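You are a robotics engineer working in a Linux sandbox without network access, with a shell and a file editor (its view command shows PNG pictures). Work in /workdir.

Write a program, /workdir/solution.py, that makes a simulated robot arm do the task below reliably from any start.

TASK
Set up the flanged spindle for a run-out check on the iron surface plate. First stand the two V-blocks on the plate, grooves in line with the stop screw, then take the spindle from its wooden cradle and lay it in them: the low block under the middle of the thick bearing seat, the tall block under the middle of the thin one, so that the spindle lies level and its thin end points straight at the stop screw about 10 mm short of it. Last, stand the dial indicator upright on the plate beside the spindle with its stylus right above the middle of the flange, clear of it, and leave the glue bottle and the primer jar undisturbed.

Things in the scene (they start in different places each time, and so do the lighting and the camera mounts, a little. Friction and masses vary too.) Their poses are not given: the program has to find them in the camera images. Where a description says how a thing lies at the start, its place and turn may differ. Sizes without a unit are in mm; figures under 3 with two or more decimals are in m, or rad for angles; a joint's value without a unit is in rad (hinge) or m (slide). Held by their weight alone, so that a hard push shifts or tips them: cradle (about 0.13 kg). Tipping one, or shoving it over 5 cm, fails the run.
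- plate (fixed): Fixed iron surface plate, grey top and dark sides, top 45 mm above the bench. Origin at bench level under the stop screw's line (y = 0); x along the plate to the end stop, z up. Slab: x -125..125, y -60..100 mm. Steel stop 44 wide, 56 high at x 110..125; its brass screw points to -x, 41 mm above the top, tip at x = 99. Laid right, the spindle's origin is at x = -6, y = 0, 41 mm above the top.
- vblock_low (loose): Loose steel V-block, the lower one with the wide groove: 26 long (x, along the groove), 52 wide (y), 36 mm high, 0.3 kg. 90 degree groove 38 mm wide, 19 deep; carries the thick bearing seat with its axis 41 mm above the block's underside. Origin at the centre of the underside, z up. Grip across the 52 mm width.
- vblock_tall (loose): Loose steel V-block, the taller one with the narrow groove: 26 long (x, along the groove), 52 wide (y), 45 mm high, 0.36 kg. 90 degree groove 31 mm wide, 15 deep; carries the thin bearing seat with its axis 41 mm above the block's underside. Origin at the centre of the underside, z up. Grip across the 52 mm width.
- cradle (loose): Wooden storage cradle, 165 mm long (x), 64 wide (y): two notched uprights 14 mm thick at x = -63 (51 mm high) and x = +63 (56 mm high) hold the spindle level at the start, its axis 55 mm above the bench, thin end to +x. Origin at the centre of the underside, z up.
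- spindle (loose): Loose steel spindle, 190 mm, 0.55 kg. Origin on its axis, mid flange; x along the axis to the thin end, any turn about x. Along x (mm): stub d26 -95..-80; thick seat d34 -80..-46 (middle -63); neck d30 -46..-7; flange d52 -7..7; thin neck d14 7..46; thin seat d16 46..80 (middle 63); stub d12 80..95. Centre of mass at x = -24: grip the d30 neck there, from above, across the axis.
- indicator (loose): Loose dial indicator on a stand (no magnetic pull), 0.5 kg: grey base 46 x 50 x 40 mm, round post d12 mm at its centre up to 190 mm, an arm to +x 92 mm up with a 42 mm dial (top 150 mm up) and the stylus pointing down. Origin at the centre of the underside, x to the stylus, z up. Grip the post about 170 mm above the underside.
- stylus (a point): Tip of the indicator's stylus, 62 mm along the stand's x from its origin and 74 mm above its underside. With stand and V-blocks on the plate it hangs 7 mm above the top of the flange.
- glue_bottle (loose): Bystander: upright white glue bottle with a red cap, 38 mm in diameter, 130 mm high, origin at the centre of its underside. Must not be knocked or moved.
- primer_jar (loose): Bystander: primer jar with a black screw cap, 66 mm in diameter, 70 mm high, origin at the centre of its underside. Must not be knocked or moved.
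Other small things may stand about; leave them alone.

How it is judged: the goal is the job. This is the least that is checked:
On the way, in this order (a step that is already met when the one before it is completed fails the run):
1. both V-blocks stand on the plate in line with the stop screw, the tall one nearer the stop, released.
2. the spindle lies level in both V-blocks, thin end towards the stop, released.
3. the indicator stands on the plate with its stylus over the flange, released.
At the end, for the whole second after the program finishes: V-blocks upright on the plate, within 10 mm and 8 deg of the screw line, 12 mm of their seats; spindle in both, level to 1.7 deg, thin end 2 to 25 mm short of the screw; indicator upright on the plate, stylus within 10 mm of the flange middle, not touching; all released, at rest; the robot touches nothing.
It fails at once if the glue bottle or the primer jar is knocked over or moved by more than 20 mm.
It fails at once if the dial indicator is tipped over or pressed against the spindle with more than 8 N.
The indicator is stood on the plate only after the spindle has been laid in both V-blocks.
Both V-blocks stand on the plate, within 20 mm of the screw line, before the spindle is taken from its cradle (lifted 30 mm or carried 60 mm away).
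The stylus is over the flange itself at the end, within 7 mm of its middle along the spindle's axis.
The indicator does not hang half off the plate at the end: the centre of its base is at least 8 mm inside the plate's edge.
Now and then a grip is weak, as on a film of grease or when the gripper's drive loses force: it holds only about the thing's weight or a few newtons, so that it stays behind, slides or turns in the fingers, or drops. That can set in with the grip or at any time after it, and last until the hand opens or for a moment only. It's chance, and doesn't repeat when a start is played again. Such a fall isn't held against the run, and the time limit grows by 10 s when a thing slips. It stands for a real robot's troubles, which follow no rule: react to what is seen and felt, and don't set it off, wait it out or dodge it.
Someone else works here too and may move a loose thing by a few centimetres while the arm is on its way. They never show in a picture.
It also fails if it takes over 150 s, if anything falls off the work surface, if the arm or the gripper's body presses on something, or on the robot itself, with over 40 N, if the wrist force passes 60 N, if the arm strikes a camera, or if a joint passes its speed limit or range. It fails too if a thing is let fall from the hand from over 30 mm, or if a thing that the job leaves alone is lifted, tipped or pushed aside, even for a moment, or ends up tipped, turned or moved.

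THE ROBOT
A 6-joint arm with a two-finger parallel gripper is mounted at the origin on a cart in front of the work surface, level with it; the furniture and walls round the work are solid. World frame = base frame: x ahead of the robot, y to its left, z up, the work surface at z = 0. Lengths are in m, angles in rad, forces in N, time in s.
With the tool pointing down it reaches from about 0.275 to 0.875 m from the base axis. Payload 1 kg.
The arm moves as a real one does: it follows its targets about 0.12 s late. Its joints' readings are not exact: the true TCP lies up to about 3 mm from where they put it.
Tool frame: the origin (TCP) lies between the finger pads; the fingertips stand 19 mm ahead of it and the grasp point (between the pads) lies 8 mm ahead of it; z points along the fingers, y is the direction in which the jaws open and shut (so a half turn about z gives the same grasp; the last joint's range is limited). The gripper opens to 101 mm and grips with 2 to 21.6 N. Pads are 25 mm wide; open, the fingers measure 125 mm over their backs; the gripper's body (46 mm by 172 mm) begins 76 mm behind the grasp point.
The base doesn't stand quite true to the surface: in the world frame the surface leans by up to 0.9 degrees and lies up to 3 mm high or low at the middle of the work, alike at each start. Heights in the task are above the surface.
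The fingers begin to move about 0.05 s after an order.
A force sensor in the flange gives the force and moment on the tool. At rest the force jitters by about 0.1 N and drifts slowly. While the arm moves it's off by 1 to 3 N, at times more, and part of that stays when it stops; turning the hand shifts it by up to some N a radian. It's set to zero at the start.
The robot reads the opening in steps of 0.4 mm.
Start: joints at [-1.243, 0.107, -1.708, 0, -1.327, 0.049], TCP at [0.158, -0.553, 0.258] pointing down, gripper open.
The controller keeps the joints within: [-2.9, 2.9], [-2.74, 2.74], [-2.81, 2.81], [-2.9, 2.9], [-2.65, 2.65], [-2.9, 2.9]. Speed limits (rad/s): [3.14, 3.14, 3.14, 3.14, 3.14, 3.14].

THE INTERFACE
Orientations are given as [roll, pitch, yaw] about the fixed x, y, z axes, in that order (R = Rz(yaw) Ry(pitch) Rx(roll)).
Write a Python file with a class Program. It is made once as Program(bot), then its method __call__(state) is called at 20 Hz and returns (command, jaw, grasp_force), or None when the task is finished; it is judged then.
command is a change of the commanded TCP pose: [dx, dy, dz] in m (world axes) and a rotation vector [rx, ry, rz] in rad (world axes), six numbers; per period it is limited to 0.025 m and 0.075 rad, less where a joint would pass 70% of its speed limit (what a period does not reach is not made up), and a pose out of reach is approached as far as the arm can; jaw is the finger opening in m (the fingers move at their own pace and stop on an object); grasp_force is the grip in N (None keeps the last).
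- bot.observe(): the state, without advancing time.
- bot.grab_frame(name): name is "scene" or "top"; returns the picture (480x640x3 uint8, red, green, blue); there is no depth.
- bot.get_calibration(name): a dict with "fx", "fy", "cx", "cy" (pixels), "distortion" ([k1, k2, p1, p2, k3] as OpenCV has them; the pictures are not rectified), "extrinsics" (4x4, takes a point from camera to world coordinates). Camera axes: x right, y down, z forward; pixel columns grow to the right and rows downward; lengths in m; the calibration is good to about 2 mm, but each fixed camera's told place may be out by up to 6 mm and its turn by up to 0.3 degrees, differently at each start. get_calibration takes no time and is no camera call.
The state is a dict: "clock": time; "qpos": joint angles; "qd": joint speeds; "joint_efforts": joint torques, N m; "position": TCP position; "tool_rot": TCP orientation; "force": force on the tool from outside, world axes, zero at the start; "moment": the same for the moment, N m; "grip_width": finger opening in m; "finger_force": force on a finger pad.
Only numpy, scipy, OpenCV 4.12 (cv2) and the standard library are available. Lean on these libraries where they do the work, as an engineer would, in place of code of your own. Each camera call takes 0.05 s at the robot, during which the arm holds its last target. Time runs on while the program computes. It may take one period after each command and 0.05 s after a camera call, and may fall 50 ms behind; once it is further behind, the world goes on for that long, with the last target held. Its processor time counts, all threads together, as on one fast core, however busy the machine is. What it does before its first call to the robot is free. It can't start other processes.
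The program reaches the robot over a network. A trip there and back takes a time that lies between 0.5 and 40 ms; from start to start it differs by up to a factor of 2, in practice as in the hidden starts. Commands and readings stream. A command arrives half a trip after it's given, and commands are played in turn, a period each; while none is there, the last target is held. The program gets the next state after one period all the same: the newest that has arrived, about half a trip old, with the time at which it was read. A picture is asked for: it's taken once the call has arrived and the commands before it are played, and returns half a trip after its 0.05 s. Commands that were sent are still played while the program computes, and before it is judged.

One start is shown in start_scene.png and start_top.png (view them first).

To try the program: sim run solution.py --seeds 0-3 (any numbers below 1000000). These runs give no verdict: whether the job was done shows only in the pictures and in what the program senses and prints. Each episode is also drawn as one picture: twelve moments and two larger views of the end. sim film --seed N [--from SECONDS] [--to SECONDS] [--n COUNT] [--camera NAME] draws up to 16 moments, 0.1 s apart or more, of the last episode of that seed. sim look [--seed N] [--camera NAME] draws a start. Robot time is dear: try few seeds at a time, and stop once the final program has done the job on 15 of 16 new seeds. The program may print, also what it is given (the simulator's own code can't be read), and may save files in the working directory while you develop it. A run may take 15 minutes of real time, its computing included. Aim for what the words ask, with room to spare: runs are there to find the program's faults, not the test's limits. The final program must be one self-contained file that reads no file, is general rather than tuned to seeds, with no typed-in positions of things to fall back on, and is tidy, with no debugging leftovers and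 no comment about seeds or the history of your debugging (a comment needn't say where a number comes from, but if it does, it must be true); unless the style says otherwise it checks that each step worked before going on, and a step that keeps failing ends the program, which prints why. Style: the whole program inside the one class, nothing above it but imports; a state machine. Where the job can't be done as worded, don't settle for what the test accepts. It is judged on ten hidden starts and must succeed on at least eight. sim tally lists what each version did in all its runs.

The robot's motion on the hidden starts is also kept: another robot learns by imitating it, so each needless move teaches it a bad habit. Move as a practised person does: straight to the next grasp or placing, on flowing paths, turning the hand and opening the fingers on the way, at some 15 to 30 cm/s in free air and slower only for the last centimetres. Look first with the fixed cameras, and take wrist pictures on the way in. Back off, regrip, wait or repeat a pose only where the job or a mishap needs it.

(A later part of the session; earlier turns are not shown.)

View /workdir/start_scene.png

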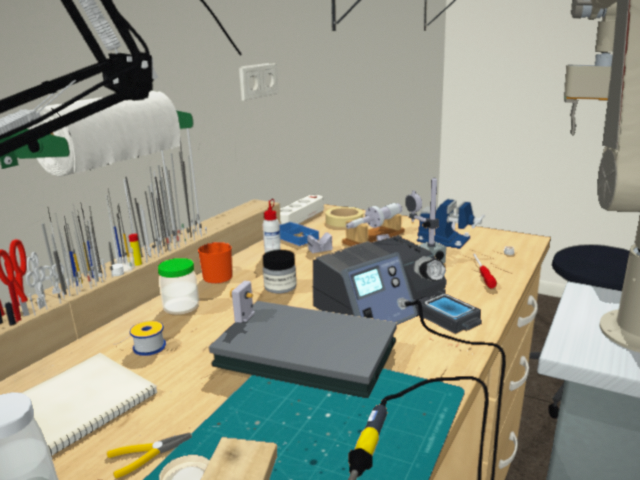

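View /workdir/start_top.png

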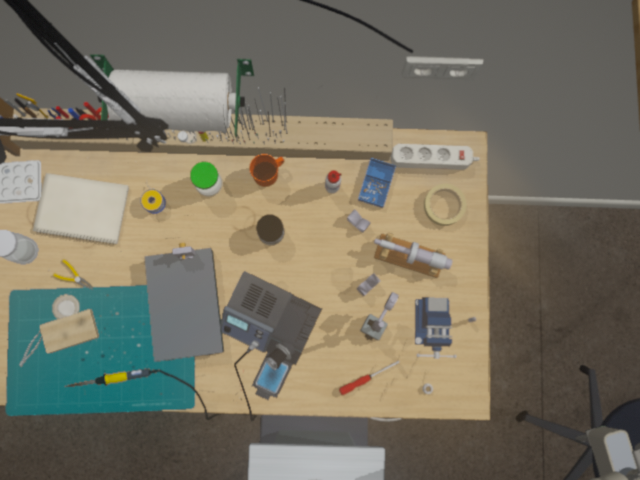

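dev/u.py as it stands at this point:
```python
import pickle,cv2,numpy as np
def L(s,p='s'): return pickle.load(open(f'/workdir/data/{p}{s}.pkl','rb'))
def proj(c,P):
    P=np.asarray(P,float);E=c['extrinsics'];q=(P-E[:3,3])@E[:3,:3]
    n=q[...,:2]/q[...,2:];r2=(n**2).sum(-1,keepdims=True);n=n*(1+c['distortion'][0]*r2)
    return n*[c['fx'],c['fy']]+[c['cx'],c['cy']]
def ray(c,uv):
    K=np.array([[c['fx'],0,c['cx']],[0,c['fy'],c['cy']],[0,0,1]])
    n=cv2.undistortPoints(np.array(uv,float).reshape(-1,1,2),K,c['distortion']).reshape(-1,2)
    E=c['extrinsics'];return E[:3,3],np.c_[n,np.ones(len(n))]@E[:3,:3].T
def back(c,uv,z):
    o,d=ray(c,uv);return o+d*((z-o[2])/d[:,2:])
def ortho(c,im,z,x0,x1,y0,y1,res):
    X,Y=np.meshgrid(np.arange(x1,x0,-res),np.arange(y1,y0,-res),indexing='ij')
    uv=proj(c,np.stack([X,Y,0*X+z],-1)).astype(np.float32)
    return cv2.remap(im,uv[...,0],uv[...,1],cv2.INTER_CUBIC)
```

```bash
cd /workdir; cat > solution.py <<'E'
from collections import deque
from itertools import product
from types import SimpleNamespace

import cv2
import numpy as np
from scipy.ndimage import gaussian_filter1d
from scipy.spatial import ConvexHull
from scipy.spatial.transform import Rotation


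class Program:
    PERIOD = 0.05
    BENCH_LEAN = Rotation.from_rotvec([0.0055, 0.002, 0])
    BENCH_ORIGIN = np.array([0, 0, 0.0025])
    START_TCP = np.array([0.158, -0.553, 0.258])
    START_YAW = -1.292
    SHOULDER, UPPER_ARM, FOREARM, WRIST_TO_GRASP, SIDE_OFFSET = 0.2645, 0.409, 0.547, 0.290, 0.028
    TCP_TO_GRASP = 0.008
    GRIP_FORCE = 21.6

    SPEED, ACCELERATION, TURN_RADIUS = 0.27, 0.8, 0.21
    CORNER = 0.028
    CLUTTER_HEIGHT = 0.115
    CELL = 0.004
    GRID_ORIGIN, GRID_SIZE = np.array([0.1, -0.7]), (225, 350)
    MAX_TRIES = 4

    PLATE_TOP = 0.045
    SEATS = {'low': (-0.069, 0, 0.045, 0), 'tall': (0.057, 0, 0.045, 0), 'spindle': (-0.006, 0, 0.086, 0)}
    INDICATOR_BY_SPINDLE = (0, 0.062, -0.041, -np.pi / 2)
    GRIPS = {
        'low': SimpleNamespace(x=0, heights=(0.025, 0.031), width=0.052, gaps=(0.03, 0.018), turns=2, weight=2.9),
        'tall': SimpleNamespace(x=0, heights=(0.027, 0.033), width=0.052, gaps=(0.03, 0.018), turns=2, weight=3.5),
        'spindle': SimpleNamespace(x=-0.026, heights=(-0.003,), width=0.030, gaps=(0.038,), turns=2, weight=5.4),
        'indicator': SimpleNamespace(x=0, heights=(0.169,), width=0.012, gaps=(0.038,), turns=4, weight=4.9),
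    }

    def __init__(self, bot):
        self.bot = bot
        self.shapes = self.make_shapes()
        self.top = self.make_camera('top')
        self.scene = self.make_camera('scene')
        self.camera_spread = np.diag([0.004] * 3 + [0.003] * 3) ** 2
        self.poses = {}
        self.seated = set()
        self.tries = dict.fromkeys(self.GRIPS, 0)
        self.part = self.grasp = self.in_hand = None
        self.sent_position = self.START_TCP.copy()
        self.sent_rotation = self.hand_rotation(np.array([0, 0, 0, self.START_YAW, 0]))
        self.target = np.r_[self.START_TCP - self.BENCH_ORIGIN - [0, 0, self.TCP_TO_GRASP], self.START_YAW, 0]
        self.step = np.zeros(5)
        self.path = deque()
        self.jaw = 0.1
        self.forces = deque(maxlen=40)
        self.state = 'survey'
        self.running = self.survey()

    def __call__(self, state):
        self.sense(state)
        while self.state != 'finished':
            try:
                next(self.running)
                return self.command(), self.jaw, self.GRIP_FORCE
            except StopIteration as end:
                self.state = end.value
                if self.state != 'finished':
                    self.running = getattr(self, self.state)()
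        return None

    # ------------------------------------------------------------------ states

    def survey(self):
        view = self.look()
        missing = self.find_everything(view)
        if missing:
            return self.give_up(f'cannot find the {missing}')
        self.map_obstacles()
        yield
        return 'choose'

    def choose(self):
        blocks = [name for name in ('low', 'tall') if name not in self.seated]
        blocks.sort(key=lambda name: np.linalg.norm(self.poses[name][:2] - self.target[:2]))
        waiting = blocks + [name for name in ('spindle', 'indicator') if name not in self.seated]
        if not waiting:
            return 'withdraw'
        plans = ((name, self.plan_grasp(name)) for name in (blocks or waiting[:1]))
        self.part, self.grasp = next((plan for plan in plans if plan[1]), (waiting[0], None))
        if not self.grasp:
            return self.give_up(f'no free way to grasp the {self.part}')
        self.tries[self.part] += 1
        if self.tries[self.part] > self.MAX_TRIES:
            return self.give_up(f'the {self.part} is not in place after {self.MAX_TRIES} tries')
        self.move(self.grasp.pick)
        yield
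        return 'approach'

    def approach(self):
        while self.path and not self.covers(self.target, self.grasp.pick[:3], 0.03):
            self.open_on_the_way()
            yield
        view = self.look()
        side = self.bot.grab_frame('scene')
        yield
        self.calibrate(view, 0.002)
        yield
        found = self.relocate(view, self.part)
        yield
        self.map_obstacles()
        self.grasp = self.plan_grasp(self.part)
        if not self.grasp:
            return self.give_up(f'no free way to grasp the {self.part}')
        yield
        self.move(self.grasp.pick)
        return 'descend'

    def descend(self):
        while self.path:
            self.open_on_the_way()
            if self.push() > 7:
                self.halt()
                return self.give_up('bump')
            yield
        yield
        return 'close'

    def close(self):
        grip = self.GRIPS[self.part]
        self.jaw = 0
        yield
        yield
        self.calibrate(self.look(), 0.001)
        for _ in range(24):
            yield
            if self.finger_force > 0.7 * self.GRIP_FORCE:
                break
        if abs(self.width - grip.width) > 0.004:
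            return self.give_up('width')
        self.in_hand = self.relative(np.r_[self.position, self.target[3]], self.poses[self.part])
        self.in_hand[1] = 0
        if self.part != 'indicator':
            self.in_hand[3] = np.pi * np.round(self.in_hand[3] / np.pi)
        del self.poses[self.part]
        return 'carry'

    def carry(self):
        grip = self.GRIPS[self.part]
        self.map_obstacles()
        seat = self.seat(self.part)
        goal = self.hand_over(seat, self.in_hand, self.grasp.place[3], self.grasp.pick[4])
        self.move(goal, press=0.008)
        while self.path:
            yield
            if self.width < grip.width - 0.005:
                return self.give_up('dropped')
            if self.position[2] < goal[2] + 0.03 and np.linalg.norm(self.position[:2] - goal[:2]) < 0.01 and self.push() > 0.9 * grip.weight:
                break
        self.halt()
        self.poses[self.part] = self.compose(np.r_[self.position, self.target[3]], self.in_hand)
        self.poses[self.part][2] = seat[2]
        self.in_hand = None
        return 'release'

    def release(self):
        self.jaw = self.GRIPS[self.part].width + 0.026
        self.seated.add(self.part)
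        yield
        yield
        self.calibrate(self.look(), 0.001)
        self.map_obstacles()
        for _ in range(10):
            if self.width > self.GRIPS[self.part].width + 0.008:
                break
            yield
        return 'choose'

    def withdraw(self):
        self.move(self.target + [-0.05, 0.1, 0.07, 0, 0])
        while self.path:
            yield
        self.look()
        self.bot.grab_frame('scene')
        return 'finished'

    def give_up(self, reason):
        print(f'Stopped in state "{self.state}": {reason}.')
        return 'finished'

    def open_on_the_way(self):
        if np.linalg.norm(self.position[:2] - self.grasp.pick[:2]) < 0.25:
            self.jaw = self.grasp.opening

    # ------------------------------------------------------------------ senses and motion

    def sense(self, state):
        self.position = self.grasp_point(state)
        self.width, self.finger_force = state['grip_width'], state['finger_force']
        self.forces.append(state['force'])

    def grasp_point(self, state):
        ahead = Rotation.from_euler('xyz', state['tool_rot']).apply([0, 0, self.TCP_TO_GRASP])
        return self.BENCH_LEAN.inv().apply(state['position'] + ahead - self.BENCH_ORIGIN)

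    def push(self):
        """Upward force on the hand beyond what it has lately been."""
        recent = np.array(self.forces)[-16:, 2]
        return recent[-1] - np.median(recent)

    def command(self):
        previous = self.target
        if self.path:
            self.target = self.path.popleft()
        self.step = self.target - previous
        rotation = self.BENCH_LEAN * self.hand_rotation(self.target)
        position = self.BENCH_LEAN.apply(self.target[:3]) + self.BENCH_ORIGIN - rotation.apply([0, 0, self.TCP_TO_GRASP])
        shift = position - self.sent_position
        turn = (rotation * self.sent_rotation.inv()).as_rotvec()
        shift *= 0.024 / max(np.linalg.norm(shift), 0.024)
        turn *= 0.073 / max(np.linalg.norm(turn), 0.073)
        self.sent_position = self.sent_position + shift
        self.sent_rotation = Rotation.from_rotvec(turn) * self.sent_rotation
        return np.r_[shift, turn]

    def halt(self):
        self.path.clear()
        self.target = np.r_[self.target[:2], max(self.target[2], self.position[2] - 0.0005), self.target[3:]]
        self.step = np.zeros(5)

    def move(self, goal, press=0.0):
        """Plans a rounded path over the obstacles to goal, blended with the present motion."""
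        metric = np.array([1, 1, 1, self.TURN_RADIUS, self.TURN_RADIUS])
        braking = np.linalg.norm(self.step * metric) / self.PERIOD ** 2 / self.ACCELERATION
        start = self.target + self.step * braking / 2
        corners = np.vstack([start, self.flight(start, goal), goal - [0, 0, press, 0, 0]])
        along = np.r_[0, np.cumsum(np.linalg.norm(np.diff(corners, axis=0) * metric, axis=1) + 1e-9)]
        s = np.linspace(0, along[-1], int(along[-1] / 0.002) + 3)
        points = np.stack([np.interp(s, along, column) for column in corners.T], 1)
        pad = int(4 * self.CORNER / 0.002) + 1
        points = np.pad(points, ((pad, pad), (0, 0)), 'reflect', reflect_type='odd')
        points = gaussian_filter1d(points, self.CORNER / 0.002, axis=0)[pad:-pad]
        ds = np.linalg.norm(np.diff(points, axis=0) * metric, axis=1)
        middle = np.cumsum(ds) - ds / 2
        left = ds.sum() - middle
        speed = np.minimum(self.SPEED, np.sqrt(2 * self.ACCELERATION * np.minimum(middle, left)))
        speed = np.minimum(speed, 0.02 + 3.2 * np.maximum(left - press - 0.002, 0) if press else 0.04 + 4 * left)
        times = np.r_[0, np.cumsum(ds / np.maximum(speed, 1e-6))] / self.PERIOD
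        ticks = np.arange(1, max(times[-1], braking) + 1)
        samples = np.stack([np.interp(ticks, times, column) for column in points.T], 1)
        samples -= np.outer(np.maximum(1 - ticks / max(braking, 1e-6), 0) ** 2, self.step * braking / 2)
        self.path = deque(samples)

    def flight(self, start, goal):
        """The lowest arch from above start to above goal that clears all obstacles."""
        if np.linalg.norm(goal[:2] - start[:2]) < 0.004 and abs(goal[3] - start[3]) < 0.1:
            return goal
        u = np.linspace(0, 1, 31)
        track = start + np.outer(u, goal - start)
        body = self.hand_points(max(self.jaw, 0.08) if self.in_hand is None else self.width)
        load = np.empty((0, 3))
        if self.in_hand is not None:
            load = self.placed(self.surface(self.shapes[self.part], 0.015), self.in_hand)
        offsets = np.array([np.vstack([self.hand_rotation(hand).apply(body), self.placed(load, np.r_[0, 0, 0, hand[3]])]) for hand in track])
        floor = self.heights_near[self.cells(offsets + track[:, None, :3])] + 0.028 - offsets[..., 2]
        floor = np.maximum(floor.max(1), track[:, 2])
        outline = np.r_[np.c_[u, floor], [[0, -1], [1, -1]]]
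        arch = np.sort([i for i in ConvexHull(outline).vertices if i < len(u)])
        track[:, 2] = np.interp(u, u[arch], floor[arch])
        return track

    # ------------------------------------------------------------------ arm and grasps

    @staticmethod
    def hand_rotation(hand):
        return Rotation.from_euler('xyz', [np.pi, hand[4], hand[3]])

    def arm(self, hand):
        """Wrist point, elbow point and the three wrist joint angles for a hand pose."""
        rotation = self.hand_rotation(hand)
        wrist = hand[:3] - rotation.apply([0, 0, self.WRIST_TO_GRASP])
        radius, rise = np.hypot(*wrist[:2]), wrist[2] - self.SHOULDER
        swing = np.arctan2(wrist[1], wrist[0]) + np.arcsin(self.SIDE_OFFSET / radius)
        span = min(np.hypot(radius, rise), self.UPPER_ARM + self.FOREARM - 1e-6)
        lift = np.arctan2(rise, radius) + np.arccos(
            (span ** 2 + self.UPPER_ARM ** 2 - self.FOREARM ** 2) / (2 * span * self.UPPER_ARM))
        out, up = self.UPPER_ARM * np.cos(lift), self.UPPER_ARM * np.sin(lift)
        elbow = np.r_[wrist[:2] * out / radius, self.SHOULDER + up]
        forearm = Rotation.from_euler('ZY', [swing, np.arctan2(radius - out, rise - up)])
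        joints = (forearm.inv() * rotation * Rotation.from_euler('z', np.pi)).as_euler('ZYZ')
        return wrist, elbow, joints

    def reachable(self, hand):
        wrist, _, joints = self.arm(hand)
        return 0.28 < np.hypot(*wrist[:2]) < 0.82 and abs(joints[0]) < 1.3 and 0.45 < joints[1] < 2.3 and abs(joints[2]) < 2.7

    def hand_points(self, opening):
        """Points on the fingers and the gripper's body, in the tool's axes from the grasp point."""
        fingers = product((-0.0125, 0, 0.0125), (-1, 1), (0, 0.013), (0.011, -0.02, -0.05))
        body = product((-0.023, 0, 0.023), np.linspace(-0.086, 0.086, 13), (-0.076, -0.11, -0.155))
        return np.array([(x, side * (opening / 2 + y), z) for x, side, y, z in fingers] + list(body))

    def seat(self, name):
        if name == 'indicator':
            return self.compose(self.poses['spindle'], self.INDICATOR_BY_SPINDLE)
        seat = self.compose(self.poses['plate'], self.SEATS[name])
        if name == 'spindle':
            low, tall = self.poses['low'][:2], self.poses['tall'][:2]
            axis = (tall - low) / np.linalg.norm(tall - low)
            seat[:2] = low + axis * ((seat[:2] - low) @ axis)
            seat[3] = np.arctan2(axis[1], axis[0])
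        return seat

    def hand_over(self, pose, in_hand, near_yaw, tilt):
        """The hand pose, turned as near as may be to near_yaw, that brings the held part to pose."""
        symmetry = np.pi if self.part in ('low', 'tall') else 2 * np.pi
        yaw = near_yaw + self.wrap(pose[3] - in_hand[3] - near_yaw, symmetry)
        return np.r_[pose[:3] - self.placed(in_hand[:3], np.r_[0, 0, 0, yaw]), yaw, tilt]

    def plan_grasp(self, name):
        grip, pose, seat = self.GRIPS[name], self.poses[name], self.seat(name)
        is_block = name in ('low', 'tall')
        layers = self.distance_layers(self.height_map(without=name))
        step = 2 * np.pi / grip.turns
        first = self.target[3] + self.wrap(pose[3] - self.target[3], step)
        best = None
        tilts = (0, -0.25, 0.25, -0.45, 0.45, -0.62, 0.62) if is_block else (0,)
        for tilt, height, gap in product(tilts, grip.heights, grip.gaps):
            awkward = 6 * abs(tilt) + 60 * (height - grip.heights[0]) + 30 * (grip.gaps[0] - gap)
            if best and awkward > best.cost:
                continue
            body = self.hand_points(grip.width + gap)
            for yaw in first + step * np.arange(-grip.turns // 2, grip.turns // 2 + 1):
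                pick = np.r_[self.placed(np.array([grip.x, 0, height]), pose), yaw, tilt]
                clearance = self.clearance(layers, self.hand_rotation(pick).apply(body) + pick[:3])
                cost = awkward + 600 * max(0.014 - clearance, 0) + abs(yaw - self.target[3])
                if clearance < 0.002 or (best and cost > best.cost) or not self.reachable(pick):
                    continue
                in_hand = self.relative(pick[:4], pose)
                symmetry = np.pi if is_block else 2 * np.pi
                turn = self.wrap(seat[3] - pose[3], symmetry)
                for turn in (turn, turn - np.sign(turn) * symmetry):
                    place = np.r_[seat[:3] - self.placed(in_hand[:3], np.r_[0, 0, 0, yaw + turn]), yaw + turn, tilt]
                    leans_to_stop = tilt * np.cos(place[3] - seat[3]) > 0
                    swing = np.arctan2(*place[1::-1]) - place[3], np.arctan2(*pick[1::-1]) - pick[3]
                    if max(map(abs, swing)) < np.pi and not leans_to_stop and self.reachable(place) and (not best or cost + abs(turn) < best.cost):
                        best = SimpleNamespace(pick=pick, place=place, opening=grip.width + gap, cost=cost + abs(turn), clearance=clearance)
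        return best

    # ------------------------------------------------------------------ obstacles

    def cells(self, points):
        index = np.clip((points[..., :2] - self.GRID_ORIGIN) / self.CELL + 0.5, 0, np.subtract(self.GRID_SIZE, 1)).astype(int)
        return index[..., 0], index[..., 1]

    def map_obstacles(self):
        x, y = np.indices(self.GRID_SIZE) * self.CELL + self.GRID_ORIGIN[:, None, None]
        self.clutter = np.zeros(self.GRID_SIZE, np.float32)
        solid = np.ones(self.GRID_SIZE, bool)
        for z, height in ((0, 0.05), (0.05, self.CLUTTER_HEIGHT)):
            uv = self.project(np.dstack([x, y, np.full_like(x, z)])).astype(np.float32)
            solid &= cv2.remap(self.clutter_mask, uv, None, cv2.INTER_NEAREST) > 0
            self.clutter[solid] = height
        self.heights_near = cv2.dilate(self.height_map(), cv2.getStructuringElement(cv2.MORPH_ELLIPSE, (13, 13)))

    def height_map(self, without=None):
        heights = self.clutter.copy()
        for name, pose in self.poses.items():
            for piece in self.shapes[name] if name != without else ():
                points = self.placed(piece, pose)
                corners = (16 * (points[:, 1::-1] - self.GRID_ORIGIN[::-1]) / self.CELL).astype(np.int32)
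                layer = np.zeros_like(heights)
                cv2.fillConvexPoly(layer, cv2.convexHull(corners), np.ceil(points[:, 2].max() / 0.005 - 0.01) * 0.005, shift=4)
                np.maximum(heights, layer, out=heights)
        return heights

    def distance_layers(self, heights):
        return [(level, self.CELL * cv2.distanceTransform((heights < level).astype(np.uint8), cv2.DIST_L2, 5))
                for level in np.unique(heights)[1:]]

    def clearance(self, layers, points):
        cells = self.cells(points)
        return min(np.hypot(distance[cells], np.maximum(points[:, 2] - level, 0)).min() for level, distance in layers)

    # ------------------------------------------------------------------ finding things

    def look(self):
        before = self.bot.observe()
        picture = self.bot.grab_frame('top')
        after = self.bot.observe()
        share = np.clip(1 - 0.05 / max(after['clock'] - before['clock'], 0.05), 0, 1)
        position = (1 - share) * self.grasp_point(before) + share * self.grasp_point(after)
        angles = [(self.BENCH_LEAN.inv() * Rotation.from_euler('xyz', s['tool_rot'])).as_euler('xyz') for s in (before, after)]
        yaw, tilt = (angles[0] + share * self.wrap(angles[1] - angles[0]))[:0:-1]
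        view = self.colours(picture)
        view.hand = np.r_[position, yaw, tilt]
        return view

    def colours(self, picture):
        red, green, blue = cv2.split(cv2.log(picture.astype(np.float32) + 4))
        warmth, greenness = red - blue, green - (red + blue) / 2
        light = cv2.cvtColor(picture, cv2.COLOR_RGB2GRAY).astype(np.float32)
        x, y = np.meshgrid(np.linspace(0.3, 0.8, 30), np.linspace(-0.35, 0.35, 30))
        u, v = self.project(np.c_[x.ravel(), y.ravel(), np.zeros(x.size)]).astype(int).T
        wood_warmth = float(np.median(warmth[v, u][warmth[v, u] > 0.25]))
        grey_warmth = max(wood_warmth - 0.45, 0.03)
        tone = (warmth - grey_warmth) / (wood_warmth - grey_warmth)
        light /= np.median(light[v, u][tone[v, u] > 0.7])
        steel = np.clip(1 - tone, 0, 1) * np.clip((tone + 0.9) / 0.3, 0, 1) * (greenness < 0.15)
        wood = np.clip(tone, 0, 1)
        return SimpleNamespace(picture=picture, light=light, tone=tone, steel=steel, on_wood=steel - wood,
                               redness=red - green - np.abs(green - blue))

    def find_everything(self, view):
        """Fills in all poses and the clutter mask; returns the name of a thing that is missing."""
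        taken = np.zeros(view.light.shape, np.uint8)
        foreign = ((view.tone < 0.5) | (view.tone > 2)).astype(np.uint8)
        bulky = cv2.morphologyEx(foreign, cv2.MORPH_OPEN, np.ones((27, 27), np.uint8))
        flat = np.exp(-np.abs(cv2.Laplacian(view.light, -1, ksize=3)) / 0.15)
        searches = (
            ('plate', view.steel * (flat + np.clip(5 * view.light - 2, 0, 1)) - 1, 0, np.pi, 0.4),
            ('spindle', view.on_wood, 0.055, 2 * np.pi, 0.5),
            ('indicator', view.on_wood, 0, 2 * np.pi, 0.45),
            ('jar', 1 - 2 * np.clip(2 * view.light - 0.6, 0, 1) - np.clip(view.tone - 2, 0, 1), 0, 0.1, 0.5),
            ('bottle', 2 * np.clip(2 * view.redness, 0, 1) - 1, 0, 0.1, 0.5),
            ('low', view.on_wood, 0, np.pi, 0.35),
            ('tall', view.on_wood, 0, np.pi, 0.35),
        )
        for name, feature, z, turn, needed in searches:
            shape = self.shapes[name][:1] if name in ('plate', 'bottle', 'jar') else self.shapes[name]
            feature = np.where((taken | bulky if name in ('low', 'tall') else taken) > 0, 0, feature).astype(np.float32)
            _, pose = self.search(feature, shape, np.array([0.55, 0.3 if name == 'plate' else -0.05, z]), 0.3, np.arange(0, turn, 0.13))
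            score, pose = self.search(feature, shape, pose, 0.02, pose[3] + 0.05 * np.arange(-2, 3))
            self.scores = getattr(self, 'scores', {}); self.scores[name] = score
            if score < needed:
                return name
            if name == 'plate':
                pose = self.fit_plate(view, pose)
            elif name in self.GRIPS:
                pose = self.refine(view.on_wood, shape, pose)
            self.poses[name] = pose
            taken |= self.silhouette(self.shapes[name], pose)
        if self.tall_look(view, self.poses['low']) > self.tall_look(view, self.poses['tall']):
            self.poses['low'], self.poses['tall'] = self.poses['tall'], self.poses['low']
        for name in ('low', 'tall'):
            self.poses[name] = self.refine(view.on_wood, self.shapes[name], self.poses[name])
        self.poses['cradle'] = self.poses['spindle'] * [1, 1, 0, 1]
        taken |= self.silhouette(self.shapes['cradle'], self.poses['cradle'])
        foreign[cv2.dilate(taken, np.ones((7, 7), np.uint8)) > 0] = 0
        self.clutter_mask = cv2.morphologyEx(foreign, cv2.MORPH_OPEN, np.ones((3, 3), np.uint8))
        return None

    def fit_plate(self, view, pose):
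        face, stop = self.shapes['plate'][:1], self.shapes['plate'][1:2]
        colour = np.median(view.picture[self.silhouette(face, pose) > 0], axis=0)
        unlike = np.abs(view.picture - colour).max(2).astype(np.float32)
        pose = self.refine(-np.minimum(unlike, 50), face, pose)
        ends = pose, self.compose(pose, (0, 0.04, 0, np.pi))
        return max(ends, key=lambda end: unlike[self.silhouette(stop, end) & self.silhouette(face, end) > 0].mean())

    def tall_look(self, view, pose):
        """How much a block looks like the tall one, whose groove shows darker, slanting facets."""
        x, y = np.meshgrid(np.linspace(-0.009, 0.009, 7), np.linspace(-0.021, 0.021, 17))
        uv = self.project(self.placed(np.dstack([x, y, 0.024 + 0.7 * np.abs(y)]), pose)).astype(np.float32)
        patch = np.log(cv2.remap(view.light, uv, None, cv2.INTER_CUBIC))
        facets = patch - patch.mean(0) - patch.mean(1, keepdims=True) + patch.mean()
        self.dbg = facets.std(), patch.mean()
        return 8 * facets.std() - patch.mean()

    def relocate(self, view, name):
        shape, pose = self.shapes[name], self.poses[name]
        hidden = self.arm_mask(view.hand, True)
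        for other in self.poses.keys() - {name, 'cradle'}:
            hidden |= self.silhouette(self.shapes[other], self.poses[other])
        feature = np.where(hidden > 0, 0, view.on_wood).astype(np.float32)
        score, pose = self.search(feature, shape, pose, 0.06, pose[3] + 0.1 * np.arange(-5, 6))
        if score > 0.35:
            self.poses[name] = self.refine(view.on_wood, shape, pose, hidden)
        return score

    def calibrate(self, view, accuracy):
        """Corrects the top camera's pose from where the gripper's white lid shows in the picture."""
        hand = view.hand
        lid = [self.hand_rotation(hand * [0, 0, 0, 0, 1]).apply(self.shapes['lid'][0])]
        hidden = self.arm_mask(hand, False)
        feature = view.steel * view.light
        reach = 0.006 + 3 * np.sqrt(self.lid_spread(hand[:3]).max())
        score, pose = self.search(feature, lid, hand, reach, hand[3:4], hidden)
        pose = self.refine(feature, lid, pose, hidden, turn=False)
        centre = lid[0].mean(0)
        expected = self.placed(centre, hand)
        miss = self.project(self.placed(centre, pose)) - self.project(expected)
        jacobian = self.camera_jacobian(expected)
        noise = np.eye(2) * (accuracy * self.top.focal[0] / (self.top.eye[2] - expected[2])) ** 2
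        spread = jacobian @ self.camera_spread @ jacobian.T + noise
        self.dbg = score, (pose - hand[:4])[:2] * 1000, miss @ np.linalg.solve(spread, miss)
        if score < 0.1 or miss @ np.linalg.solve(spread, miss) > 16:
            return
        gain = self.camera_spread @ jacobian.T @ np.linalg.inv(spread)
        self.camera_spread -= gain @ jacobian @ self.camera_spread
        seen = {name: self.project(pose[:3]) for name, pose in self.poses.items() if name not in self.seated}
        self.top = self.nudged(self.top, gain @ miss)
        for name, pixel in seen.items():
            self.poses[name][:3] = self.unproject(pixel, self.poses[name][2])

    def lid_spread(self, point):
        jacobian = self.camera_jacobian(point) * (self.top.eye[2] - point[2]) / self.top.focal[0]
        return jacobian @ self.camera_spread @ jacobian.T

    def camera_jacobian(self, point):
        return np.array([self.project(point, self.nudged(self.top, d)) - self.project(point) for d in 1e-4 * np.eye(6)]).T / 1e-4

    def arm_limbs(self, hand, with_gripper):
        """The arm as the top camera sees it: (end, end, radius) in pixels."""
        wrist, elbow, _ = self.arm(hand)
        axes = self.hand_rotation(hand).as_matrix()
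        across = np.cross(wrist - elbow, axes[:, 2])
        across *= 0.035 / np.linalg.norm(across)
        lid, under = hand[:3] - 0.155 * axes[:, 2], hand[:3] - 0.076 * axes[:, 2]
        limbs = [(lid, wrist, 0.028), (wrist - across, wrist + across, 0.04), (wrist, elbow, 0.038)]
        if with_gripper:
            limbs += [(p - 0.07 * axes[:, 1], p + 0.07 * axes[:, 1], 0.028) for p in (lid, under)]
            limbs += [(under + d * axes[:, 1], hand[:3] + d * axes[:, 1], 0.016) for d in (-0.045, 0.045)]
        return [(self.project(a), self.project(b), radius * self.top.focal[0] / (self.top.eye[2] - b[2])) for a, b, radius in limbs]

    def arm_mask(self, hand, with_gripper):
        mask = np.zeros((480, 640), np.uint8)
        for a, b, radius in self.arm_limbs(hand, with_gripper):
            cv2.line(mask, a.astype(int), b.astype(int), 1, int(2 * radius) + 1)
        return mask

    def covers(self, hand, point, margin):
        pixel = self.project(point)
        for a, b, radius in self.arm_limbs(hand, True):
            nearest = a + (b - a) * np.clip((pixel - a) @ (b - a) / max((b - a) @ (b - a), 1e-9), 0, 1)
            if np.linalg.norm(pixel - nearest) < radius + margin * self.top.focal[0] / self.top.eye[2]:
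                return True
        return False

    # ------------------------------------------------------------------ matching shapes to pictures

    def silhouette(self, shape, pose, corner=0, size=(640, 480)):
        mask = np.zeros(size[::-1], np.uint8)
        for piece in shape:
            pixels = 16 * (self.project(self.placed(piece, pose)) - corner)
            cv2.fillConvexPoly(mask, cv2.convexHull(pixels.round().astype(np.int32)), 1, shift=4)
        return mask

    def search(self, feature, shape, near, reach, yaws, hidden=None):
        """Best score and pose, within reach of near, for a feature that is high on the shape and low around it."""
        vertices = np.vstack(shape)
        middle = near[:3] + [0, 0, vertices[:, 2].mean()]
        span = int(reach * self.top.focal[0] / (self.top.eye[2] - middle[2]))
        best = -1, np.r_[near[:3], yaws[0]]
        for yaw in yaws:
            pose = np.r_[near[:3], yaw]
            pixels = self.project(self.placed(vertices, pose))
            low, high = pixels.min(0).astype(int) - 4, pixels.max(0).astype(int) + 6
            if low.min() < 0 or high[0] > 640 or high[1] > 480:
                continue
            inside = self.silhouette(shape, pose, low, high - low)
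            ring = cv2.dilate(inside, np.ones((7, 7), np.uint8)) - inside
            if hidden is not None:
                shown = 1 - hidden[low[1]:high[1], low[0]:high[0]]
                inside, ring = inside * shown, ring * shown
            kernel = (inside / max(inside.sum(), 1) - ring / max(ring.sum(), 1)).astype(np.float32) / 2
            first, last = np.maximum(low - span, 0), high + span
            window = feature[first[1]:last[1], first[0]:last[0]]
            _, score, _, at = cv2.minMaxLoc(cv2.matchTemplate(window, kernel, cv2.TM_CCORR))
            if score > best[0]:
                pose[:2] = self.unproject(self.project(middle) + first + at - low, middle[2])[:2]
                best = score, pose
        return best

    def outline(self, shape, pose, camera=None):
        """Points of the shape on its outline in the picture, a pixel apart, with their outward normals."""
        borders, points, normals = [], [], []
        for piece in shape:
            pixels = self.project(self.placed(piece, pose), camera).astype(np.float32)
            a = cv2.convexHull(pixels, returnPoints=False).ravel()
            b = np.roll(a, -1)
            length = np.linalg.norm(pixels[b] - pixels[a], axis=1)
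            outward = (pixels[b] - pixels[a])[:, ::-1] * [1, -1] / length[:, None]
            ends = np.cumsum(length)
            s = np.arange(0.5, ends[-1])
            i = np.searchsorted(ends, s)
            w = ((ends[i] - s) / length[i])[:, None]
            points.append(piece[a[i]] * w + piece[b[i]] * (1 - w))
            normals.append(outward[i])
            borders.append((pixels[a], outward))
        points, normals = np.vstack(points), np.vstack(normals)
        beside = self.project(self.placed(points, pose), camera) + 1.5 * normals
        free = np.all([(beside @ outward.T - (corners * outward).sum(1)).max(1) > 0 for corners, outward in borders], axis=0)
        return points[free], normals[free]

    def refine(self, feature, shape, pose, hidden=None, turn=True):
        """Moves the pose until its outline lies where the feature falls off outwards."""
        pose, free = pose.copy(), [0, 1, 3] if turn else [0, 1]
        offsets = np.arange(-3.5, 3.6, 0.25)
        for width in (2.5, 1.5, 1.0):
            points, normals = self.outline(shape, pose)
            pixels = self.project(self.placed(points, pose))
            across = (pixels[:, None] + offsets[:, None] * normals[:, None]).astype(np.float32)
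            profile = cv2.remap(feature, across, None, cv2.INTER_LINEAR)
            fall = np.maximum(profile[:, :-4] - profile[:, 4:], 0) ** 2 * np.exp(-(offsets[2:-2] / width) ** 2 / 8) + 1e-9
            gap = fall @ offsets[2:-2] / fall.sum(1)
            weight = fall.max(1) ** 0.25
            if hidden is not None:
                weight *= 1 - cv2.remap(hidden, across, None, cv2.INTER_NEAREST).max(1)
            moved = [self.project(self.placed(points, pose + 1e-4 * np.eye(4)[k])) for k in free]
            jacobian = ((moved - pixels) * normals).sum(2).T / 1e-4
            step = np.zeros(len(free))
            for _ in range(4):
                w = weight / np.hypot(1, 2 * (gap - jacobian @ step) / width)
                step = np.linalg.lstsq(jacobian * w[:, None], gap * w, rcond=1e-3)[0]
            pose[free] += step
        return pose

    # ------------------------------------------------------------------ geometry

    def make_camera(self, name):
        told = self.bot.get_calibration(name)
        place, to_bench = np.array(told['extrinsics']), self.BENCH_LEAN.inv().as_matrix()
        return SimpleNamespace(eye=to_bench @ (place[:3, 3] - self.BENCH_ORIGIN), axes=to_bench @ place[:3, :3], k1=told['distortion'][0],
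                               focal=np.array([told['fx'], told['fy']]), centre=np.array([told['cx'], told['cy']]))

    @staticmethod
    def nudged(camera, change):
        moved = dict(eye=camera.eye + change[:3], axes=Rotation.from_rotvec(change[3:]).as_matrix() @ camera.axes)
        return SimpleNamespace(**{**vars(camera), **moved})

    def project(self, points, camera=None):
        camera = camera or self.top
        local = (points - camera.eye) @ camera.axes
        flat = local[..., :2] / local[..., 2:]
        return flat * (1 + camera.k1 * (flat * flat).sum(-1, keepdims=True)) * camera.focal + camera.centre

    def unproject(self, pixel, z):
        bent = flat = (pixel - self.top.centre) / self.top.focal
        for _ in range(3):
            flat = bent / (1 + self.top.k1 * flat @ flat)
        ray = self.top.axes @ np.r_[flat, 1]
        return self.top.eye + ray * (z - self.top.eye[2]) / ray[2]

    @staticmethod
    def wrap(angle, period=2 * np.pi):
        return (angle + period / 2) % period - period / 2

    @staticmethod
    def placed(points, pose):
        c, s = np.cos(pose[3]), np.sin(pose[3])
        return points @ np.array([[c, s, 0], [-s, c, 0], [0, 0, 1]]) + pose[:3]

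    def compose(self, frame, local):
        return np.r_[self.placed(np.array(local[:3]), frame), frame[3] + local[3]]

    def relative(self, frame, pose):
        return np.r_[self.placed(pose[:3] - frame[:3], np.r_[0, 0, 0, -frame[3]]), pose[3] - frame[3]]

    @staticmethod
    def surface(shape, spacing):
        return np.vstack(shape)

    @staticmethod
    def make_shapes():
        """Each thing as a list of convex pieces, given here in mm."""
        def box(x, y, z):
            return np.array(list(product(x, y, z)), float)

        def rod(axis, ends, diameter, u=0, v=0):
            angle = np.linspace(0, 2 * np.pi, 16, endpoint=False)
            ring = np.c_[u + diameter / 2 * np.cos(angle), v + diameter / 2 * np.sin(angle)]
            return np.vstack([np.insert(ring, 'xyz'.index(axis), end, axis=1) for end in ends])

        def vblock(height, depth):
            half = ((0, 0), (26, 0), (26, height), (depth, height), (0, height - depth))
            return [np.array([(x, side * y, z) for x in (-13, 13) for y, z in half]) for side in (-1, 1)]

        steps = ((-95, -80, 26), (-80, -46, 34), (-46, -7, 30), (-7, 7, 52), (7, 46, 14), (46, 80, 16), (80, 95, 12))
        shapes = {
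            'plate': [box((-125, 125), (-60, 100), (44, 45)), box((110, 125), (-22, 22), (45, 101)), rod('x', (99, 135), 9, 0, 86)],
            'low': vblock(36, 19),
            'tall': vblock(45, 15.5),
            'spindle': [rod('x', (a, b), diameter) for a, b, diameter in steps],
            'cradle': [box((-83, 83), (-32, 32), (0, 10)), box((-70, -56), (-32, 32), (0, 51)), box((56, 70), (-32, 32), (0, 56))],
            'indicator': [box((-23, 23), (-25, 25), (0, 40)), rod('x', (-31, -23), 18, 0, 22), rod('z', (40, 190), 12),
                          rod('x', (0, 62), 8, 0, 92), rod('y', (-9, 9), 42, 62, 124), rod('z', (74, 150), 8, 62, 0)],
            'jar': [rod('z', (55, 70), 66), rod('z', (0, 55), 66)],
            'bottle': [rod('z', (90, 108), 28), rod('z', (0, 90), 38), rod('z', (108, 130), 24)],
            'lid': [np.vstack([rod('z', (-155,), 18, x, y) for x, y in product((-13, 13), (-76, 76))])],
        }
        return {name: [piece / 1000 for piece in pieces] for name, pieces in shapes.items()}
E
cat > dev/off.py <<'E'
import sys,time;sys.path[:0]=['/workdir/dev','/workdir']
from u import *
from solution import Program
np.set_printoptions(precision=3,suppress=True,linewidth=250)
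cv2.setNumThreads(1)
class Bot:
    def __init__(s,d): s.d=d; s.st=d.get('state'); s.im={n:d[n][0] for n in('top','scene') if n in d}
    def get_calibration(s,n): return s.d[n+'_cal']
    def observe(s): return s.st
    def grab_frame(s,n): return s.im[n]
E
cat > dev/t4.py <<'E'
from off import *
for s in range(int(sys.argv[1]),int(sys.argv[2])):
    p=Program(Bot(L(s)));t=time.process_time();v=p.look();t1=time.process_time();m=p.find_everything(v);t2=time.process_time()
    txt=' '.join('%s %.2f'%(k[:2],x) for k,x in p.scores.items())
    if m: print(s,'MISSING',m,txt);continue
    p.map_obstacles();t3=time.process_time()
    tl=[]
    for n in('low','tall'): a=p.tall_look(v,p.poses[n]);tl.append(np.r_[a,p.dbg])
    g=[]
    for n in ('low','tall'):
        x=p.plan_grasp(n);g.append('NONE' if x is None else 'tilt %.2f z %.3f o %.3f cl %.3f'%(x.pick[4],x.pick[2],x.opening,x.clearance))
    t4=time.process_time()
    print(s,np.diff([t,t1,t2,t3,t4]),txt,'%.2f'%p.wrap(p.poses['plate'][3]),tl[1]-tl[0],g)
E
python3 dev/t4.py 0 24
cat > dev/t5.py <<'E'
from off import *
for sd in (3,5,6):
  d=L(sd,'t');b=Bot(d)
  for keep in (0,1):
    p=Program(b)
    for s in d['shots'][1:]:
        if not keep:p=Program(b)
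        it=iter([s.get('before',s['state']),s['state']]);b.observe=lambda:next(it);b.im=s
        t=time.process_time();v=p.look();p.calibrate(v,.001);print(sd,keep,v.hand,'%.2f %s %.1f'%p.dbg,'%.3f'%(time.process_time()-t))
E
python3 dev/t5.py
```

```text
0 [0.012 0.278 0.012 0.043] pl 0.84 sp 0.83 in 0.80 ja 0.85 bo 0.85 lo 0.82 ta 0.78 -0.28 [ 0.654  0.049 -0.265] ['tilt -0.45 z 0.025 o 0.070 cl 0.016', 'tilt 0.00 z 0.027 o 0.082 cl 0.035']
1 [0.005 0.265 0.01  0.055] pl 0.80 sp 0.82 in 0.79 ja 0.81 bo 0.84 lo 0.79 ta 0.74 0.22 [ 0.705  0.052 -0.291] ['tilt 0.00 z 0.031 o 0.070 cl 0.015', 'tilt 0.00 z 0.027 o 0.082 cl 0.012']
2 [0.005 0.263 0.014 0.059] pl 0.83 sp 0.81 in 0.77 ja 0.79 bo 0.83 lo 0.80 ta 0.75 -0.23 [ 0.806  0.059 -0.337] ['NONE', 'tilt 0.00 z 0.027 o 0.070 cl 0.008']
3 [0.005 0.24  0.009 0.03 ] pl 0.81 sp 0.87 in 0.79 ja 0.89 bo 0.85 lo 0.80 ta 0.76 0.03 [ 0.769  0.056 -0.322] ['tilt 0.00 z 0.025 o 0.082 cl 0.042', 'tilt -0.25 z 0.027 o 0.082 cl 0.016']
4 [0.004 0.237 0.01  0.048] pl 0.84 sp 0.81 in 0.77 ja 0.87 bo 0.83 lo 0.76 ta 0.73 -0.24 [ 1.016  0.075 -0.417] ['tilt 0.00 z 0.025 o 0.082 cl 0.054', 'tilt -0.45 z 0.027 o 0.082 cl 0.012']
5 [0.005 0.248 0.01  0.038] pl 0.74 sp 0.78 in 0.71 ja 0.82 bo 0.78 lo 0.68 ta 0.64 -0.13 [ 1.155  0.091 -0.431] ['tilt 0.00 z 0.025 o 0.082 cl 0.031', 'tilt 0.62 z 0.027 o 0.082 cl 0.004']
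6 [0.005 0.245 0.011 0.046] pl 0.81 sp 0.78 in 0.71 ja 0.77 bo 0.78 lo 0.73 ta 0.61 -0.08 [ 0.622  0.037 -0.329] ['tilt -0.62 z 0.025 o 0.070 cl 0.014', 'tilt 0.00 z 0.027 o 0.082 cl 0.027']
7 [0.006 0.252 0.01  0.033] pl 0.84 sp 0.85 in 0.80 ja 0.86 bo 0.86 lo 0.78 ta 0.70 -0.16 [ 0.972  0.074 -0.377] ['tilt 0.00 z 0.025 o 0.082 cl 0.044', 'tilt 0.00 z 0.027 o 0.070 cl 0.012']
8 [0.004 0.259 0.009 0.022] pl 0.66 sp 0.79 in 0.68 ja 0.85 bo 0.84 lo 0.71 ta 0.68 0.14 [ 0.959  0.073 -0.379] ['tilt 0.00 z 0.025 o 0.082 cl 0.026', 'tilt 0.00 z 0.027 o 0.082 cl 0.032']
9 [0.003 0.25  0.01  0.042] pl 0.79 sp 0.79 in 0.80 ja 0.77 bo 0.87 lo 0.80 ta 0.73 0.13 [ 1.043  0.075 -0.443] ['tilt 0.00 z 0.025 o 0.070 cl 0.016', 'tilt -0.45 z 0.027 o 0.082 cl 0.011']
10 [0.003 0.235 0.01  0.036] pl 0.78 sp 0.81 in 0.69 ja 0.82 bo 0.82 lo 0.78 ta 0.69 -0.21 [ 0.494  0.033 -0.23 ] ['tilt 0.00 z 0.025 o 0.082 cl 0.022', 'tilt 0.00 z 0.027 o 0.082 cl 0.029']
11 [0.003 0.277 0.012 0.027] pl 0.82 sp 0.82 in 0.78 ja 0.83 bo 0.86 lo 0.82 ta 0.78 -0.27 [ 0.611  0.043 -0.266] ['tilt 0.00 z 0.025 o 0.082 cl 0.031', 'tilt 0.00 z 0.027 o 0.082 cl 0.043']
12 [0.005 0.269 0.011 0.045] pl 0.84 sp 0.85 in 0.80 ja 0.88 bo 0.84 lo 0.82 ta 0.73 -0.19 [ 0.855  0.062 -0.36 ] ['tilt 0.00 z 0.025 o 0.082 cl 0.016', 'tilt -0.62 z 0.027 o 0.070 cl 0.004']
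13 [0.005 0.278 0.01  0.039] pl 0.83 sp 0.84 in 0.73 ja 0.84 bo 0.83 lo 0.77 ta 0.69 -0.14 [ 0.502  0.029 -0.269] ['tilt 0.00 z 0.025 o 0.082 cl 0.038', 'tilt 0.00 z 0.027 o 0.082 cl 0.025']
14 [0.003 0.26  0.01  0.029] pl 0.80 sp 0.82 in 0.73 ja 0.82 bo 0.84 lo 0.81 ta 0.76 0.17 [ 0.695  0.047 -0.322] ['tilt 0.00 z 0.025 o 0.082 cl 0.020', 'tilt 0.00 z 0.027 o 0.082 cl 0.039']
15 [0.005 0.275 0.009 0.035] pl 0.79 sp 0.74 in 0.61 ja 0.75 bo 0.75 lo 0.71 ta 0.55 -0.26 [ 0.677  0.045 -0.315] ['tilt 0.00 z 0.025 o 0.082 cl 0.040', 'tilt 0.00 z 0.027 o 0.082 cl 0.012']
16 [0.005 0.252 0.011 0.036] pl 0.83 sp 0.74 in 0.77 ja 0.80 bo 0.83 lo 0.78 ta 0.73 -0.10 [ 0.938  0.07  -0.381] ['tilt 0.00 z 0.025 o 0.082 cl 0.016', 'tilt 0.00 z 0.027 o 0.082 cl 0.043']
17 [0.005 0.276 0.01  0.041] pl 0.79 sp 0.82 in 0.72 ja 0.78 bo 0.80 lo 0.71 ta 0.65 -0.09 [ 0.562  0.034 -0.291] ['tilt -0.45 z 0.025 o 0.082 cl 0.009', 'tilt 0.00 z 0.027 o 0.082 cl 0.024']
18 [0.003 0.239 0.011 0.049] pl 0.84 sp 0.84 in 0.80 ja 0.89 bo 0.82 lo 0.85 ta 0.73 -0.24 [ 0.738  0.053 -0.313] ['tilt 0.00 z 0.025 o 0.082 cl 0.025', 'tilt 0.00 z 0.033 o 0.082 cl 0.006']
19 [0.005 0.243 0.011 0.058] pl 0.80 sp 0.81 in 0.73 ja 0.89 bo 0.81 lo 0.72 ta 0.55 -0.25 [ 0.49   0.021 -0.318] ['tilt 0.00 z 0.025 o 0.070 cl 0.021', 'tilt -0.25 z 0.027 o 0.082 cl 0.016']
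20 [0.005 0.258 0.011 0.035] pl 0.78 sp 0.74 in 0.82 ja 0.77 bo 0.84 lo 0.84 ta 0.84 -0.00 [ 0.479  0.037 -0.186] ['tilt 0.00 z 0.025 o 0.082 cl 0.022', 'tilt 0.00 z 0.027 o 0.082 cl 0.017']
21 [0.006 0.255 0.011 0.06 ] pl 0.81 sp 0.81 in 0.75 ja 0.72 bo 0.77 lo 0.74 ta 0.68 -0.24 [ 0.891  0.066 -0.366] ['tilt 0.00 z 0.025 o 0.082 cl 0.009', 'NONE']
22 [0.005 0.249 0.011 0.036] pl 0.77 sp 0.83 in 0.78 ja 0.87 bo 0.83 lo 0.77 ta 0.72 0.06 [ 0.972  0.073 -0.387] ['tilt -0.25 z 0.025 o 0.082 cl 0.023', 'tilt 0.00 z 0.027 o 0.082 cl 0.031']
23 [0.005 0.261 0.011 0.048] pl 0.82 sp 0.84 in 0.82 ja 0.85 bo 0.84 lo 0.85 ta 0.80 -0.23 [ 0.194  0.007 -0.138] ['tilt 0.00 z 0.025 o 0.082 cl 0.034', 'tilt 0.00 z 0.027 o 0.082 cl 0.004']
3 0 [ 0.449 -0.349  0.248 -1.57  -0.015] 0.21 [ 1.617 -3.457] 0.4 0.016
3 0 [ 0.599 -0.099  0.247 -0.8   -0.015] 0.39 [ 0.645 -1.801] 0.1 0.010
3 0 [ 0.659  0.08   0.146  0.001 -0.012] 0.36 [ 0.65  -1.344] 0.1 0.006
3 0 [ 0.619  0.121  0.146  1.571 -0.004] 0.42 [-4.113 -2.007] 0.6 0.007
3 0 [ 0.569  0.35   0.154  0.001 -0.011] 0.42 [-0.981 -0.694] 0.0 0.008
3 0 [ 0.45   0.35   0.114  0.    -0.012] 0.27 [-2.242 -1.478] 0.2 0.008
3 0 [ 0.499  0.401  0.193 -1.569 -0.015] 0.25 [-1.768 -2.559] 0.3 0.009
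3 1 [ 0.449 -0.349  0.248 -1.57  -0.015] 0.21 [ 1.617 -3.457] 0.4 0.008
3 1 [ 0.599 -0.099  0.247 -0.8   -0.015] 0.39 [-0.855  1.328] 0.9 0.010
3 1 [ 0.659  0.08   0.146  0.001 -0.012] 0.37 [-0.177  0.851] 0.3 0.008
3 1 [ 0.619  0.121  0.146  1.571 -0.004] 0.41 [-4.11  -1.996] 12.2 0.008
3 1 [ 0.569  0.35   0.154  0.001 -0.011] 0.42 [0.682 2.012] 2.2 0.008
3 1 [ 0.45   0.35   0.114  0.    -0.012] 0.26 [-0.613  0.907] 0.8 0.008
3 1 [ 0.499  0.401  0.193 -1.569 -0.015] 0.26 [-0.002 -1.142] 0.9 0.010
5 0 [ 0.219 -0.426  0.236 -1.135 -0.007] 0.19 [-2.451  0.481] 0.2 0.012
5 0 [ 0.27  -0.321  0.023 -1.    -0.007] 0.20 [-1.836  2.194] 0.2 0.009
5 0 [ 0.529 -0.36   0.217 -0.397  0.004] 0.20 [0.335 0.178] 0.0 0.008
5 0 [ 0.701 -0.39   0.025  0.001 -0.004] 0.21 [-3.147  0.752] 0.3 0.008
5 0 [ 0.712  0.008  0.222  0.001 -0.004] 0.28 [-0.563  0.075] 0.0 0.008
5 0 [ 0.721  0.221  0.022 -0.    -0.004] 0.42 [-1.895  2.346] 0.2 0.010
5 0 [ 0.638  0.299  0.219  0.001 -0.002] 0.38 [-1.229  2.611] 0.3 0.010
5 0 [ 0.561  0.37   0.065 -0.001 -0.004] 0.30 [-2.901  2.909] 0.5 0.012
5 0 [0.485 0.366 0.218 0.567 0.003] 0.32 [-1.667  2.845] 0.3 0.010
5 0 [0.43  0.361 0.064 1.    0.003] 0.31 [-3.008  2.152] 0.4 0.008
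5 0 [0.358 0.14  0.221 1.34  0.002] 0.31 [-3.789  0.446] 0.5 0.010
5 0 [ 0.311 -0.01   0.021  1.571  0.006] 0.47 [-2.077  1.465] 0.2 0.008
5 1 [ 0.219 -0.426  0.236 -1.135 -0.007] 0.19 [-2.451  0.481] 0.2 0.010
5 1 [ 0.27  -0.321  0.023 -1.    -0.007] 0.20 [0.65  1.686] 1.4 0.008
5 1 [ 0.529 -0.36   0.217 -0.397  0.004] 0.19 [ 2.09  -1.097] 2.5 0.009
5 1 [ 0.701 -0.39   0.025  0.001 -0.004] 0.20 [-2.892 -0.132] 3.7 0.008
5 1 [ 0.712  0.008  0.222  0.001 -0.004] 0.27 [ 0.268 -0.436] 0.1 0.008
5 1 [ 0.721  0.221  0.022 -0.    -0.004] 0.42 [-1.448  1.768] 2.6 0.008
5 1 [ 0.638  0.299  0.219  0.001 -0.002] 0.38 [-0.596  1.277] 1.2 0.010
5 1 [ 0.561  0.37   0.065 -0.001 -0.004] 0.28 [-1.343  0.74 ] 1.6 0.008
5 1 [0.485 0.366 0.218 0.567 0.003] 0.32 [-0.104  0.626] 0.3 0.009
5 1 [0.43  0.361 0.064 1.    0.003] 0.32 [-1.057 -0.393] 1.0 0.008
5 1 [0.358 0.14  0.221 1.34  0.002] 0.31 [-1.952 -1.445] 5.0 0.009
5 1 [ 0.311 -0.01   0.021  1.571  0.006] 0.47 [ 0.406 -0.077] 0.2 0.008
6 0 [ 0.219 -0.426  0.236 -1.135 -0.007] -1.00 [ 0.912 -3.929] 0.5 0.012
6 0 [ 0.27  -0.321  0.023 -1.    -0.007] 0.26 [ 1.213 -2.703] 0.2 0.010
6 0 [ 0.531 -0.361  0.217 -0.391  0.004] 0.24 [ 3.198 -1.904] 0.4 0.009
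6 0 [ 0.701 -0.39   0.025  0.001 -0.004] 0.20 [ 3.15  -0.673] 0.3 0.009
6 0 [ 0.712  0.006  0.222  0.001 -0.004] 0.27 [1.82  1.431] 0.2 0.009
6 0 [ 0.721  0.22   0.021 -0.    -0.004] 0.42 [0.63 1.56] 0.1 0.008
6 0 [ 0.637  0.299  0.219  0.001 -0.002] 0.39 [-0.518  2.034] 0.1 0.012
6 0 [ 0.561  0.37   0.065 -0.001 -0.004] 0.24 [-2.309  1.711] 0.2 0.011
6 0 [0.485 0.366 0.218 0.567 0.003] 0.33 [-2.388  2.107] 0.3 0.011
6 0 [0.43  0.361 0.064 1.    0.003] 0.27 [-3.501  0.964] 0.4 0.011
6 0 [0.357 0.138 0.221 1.344 0.002] 0.29 [-2.454  0.751] 0.2 0.010
6 0 [ 0.311 -0.01   0.021  1.571  0.006] 0.44 [-0.768 -1.917] 0.1 0.010
6 1 [ 0.219 -0.426  0.236 -1.135 -0.007] -1.00 [ 0.912 -3.929] 0.5 0.008
6 1 [ 0.27  -0.321  0.023 -1.    -0.007] 0.26 [ 1.213 -2.703] 0.2 0.008
6 1 [ 0.531 -0.361  0.217 -0.391  0.004] 0.24 [2.056 0.501] 1.8 0.008
6 1 [ 0.701 -0.39   0.025  0.001 -0.004] 0.20 [0.522 1.249] 0.8 0.007
6 1 [ 0.712  0.006  0.222  0.001 -0.004] 0.27 [-0.367  2.001] 1.8 0.009
6 1 [ 0.721  0.22   0.021 -0.    -0.004] 0.41 [-0.587  0.748] 0.4 0.008
6 1 [ 0.637  0.299  0.219  0.001 -0.002] 0.39 [-1.009  0.669] 0.9 0.008
6 1 [ 0.561  0.37   0.065 -0.001 -0.004] 0.25 [-1.003  0.468] 0.8 0.008
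6 1 [0.485 0.366 0.218 0.567 0.003] 0.34 [-1.304  0.583] 1.5 0.008
6 1 [0.43  0.361 0.064 1.    0.003] 0.27 [-1.934 -0.156] 3.0 0.009
6 1 [0.357 0.138 0.221 1.344 0.002] 0.29 [-1.426  0.982] 2.6 0.008
6 1 [ 0.311 -0.01   0.021  1.571  0.006] 0.44 [-0.323 -1.102] 1.2 0.008
```

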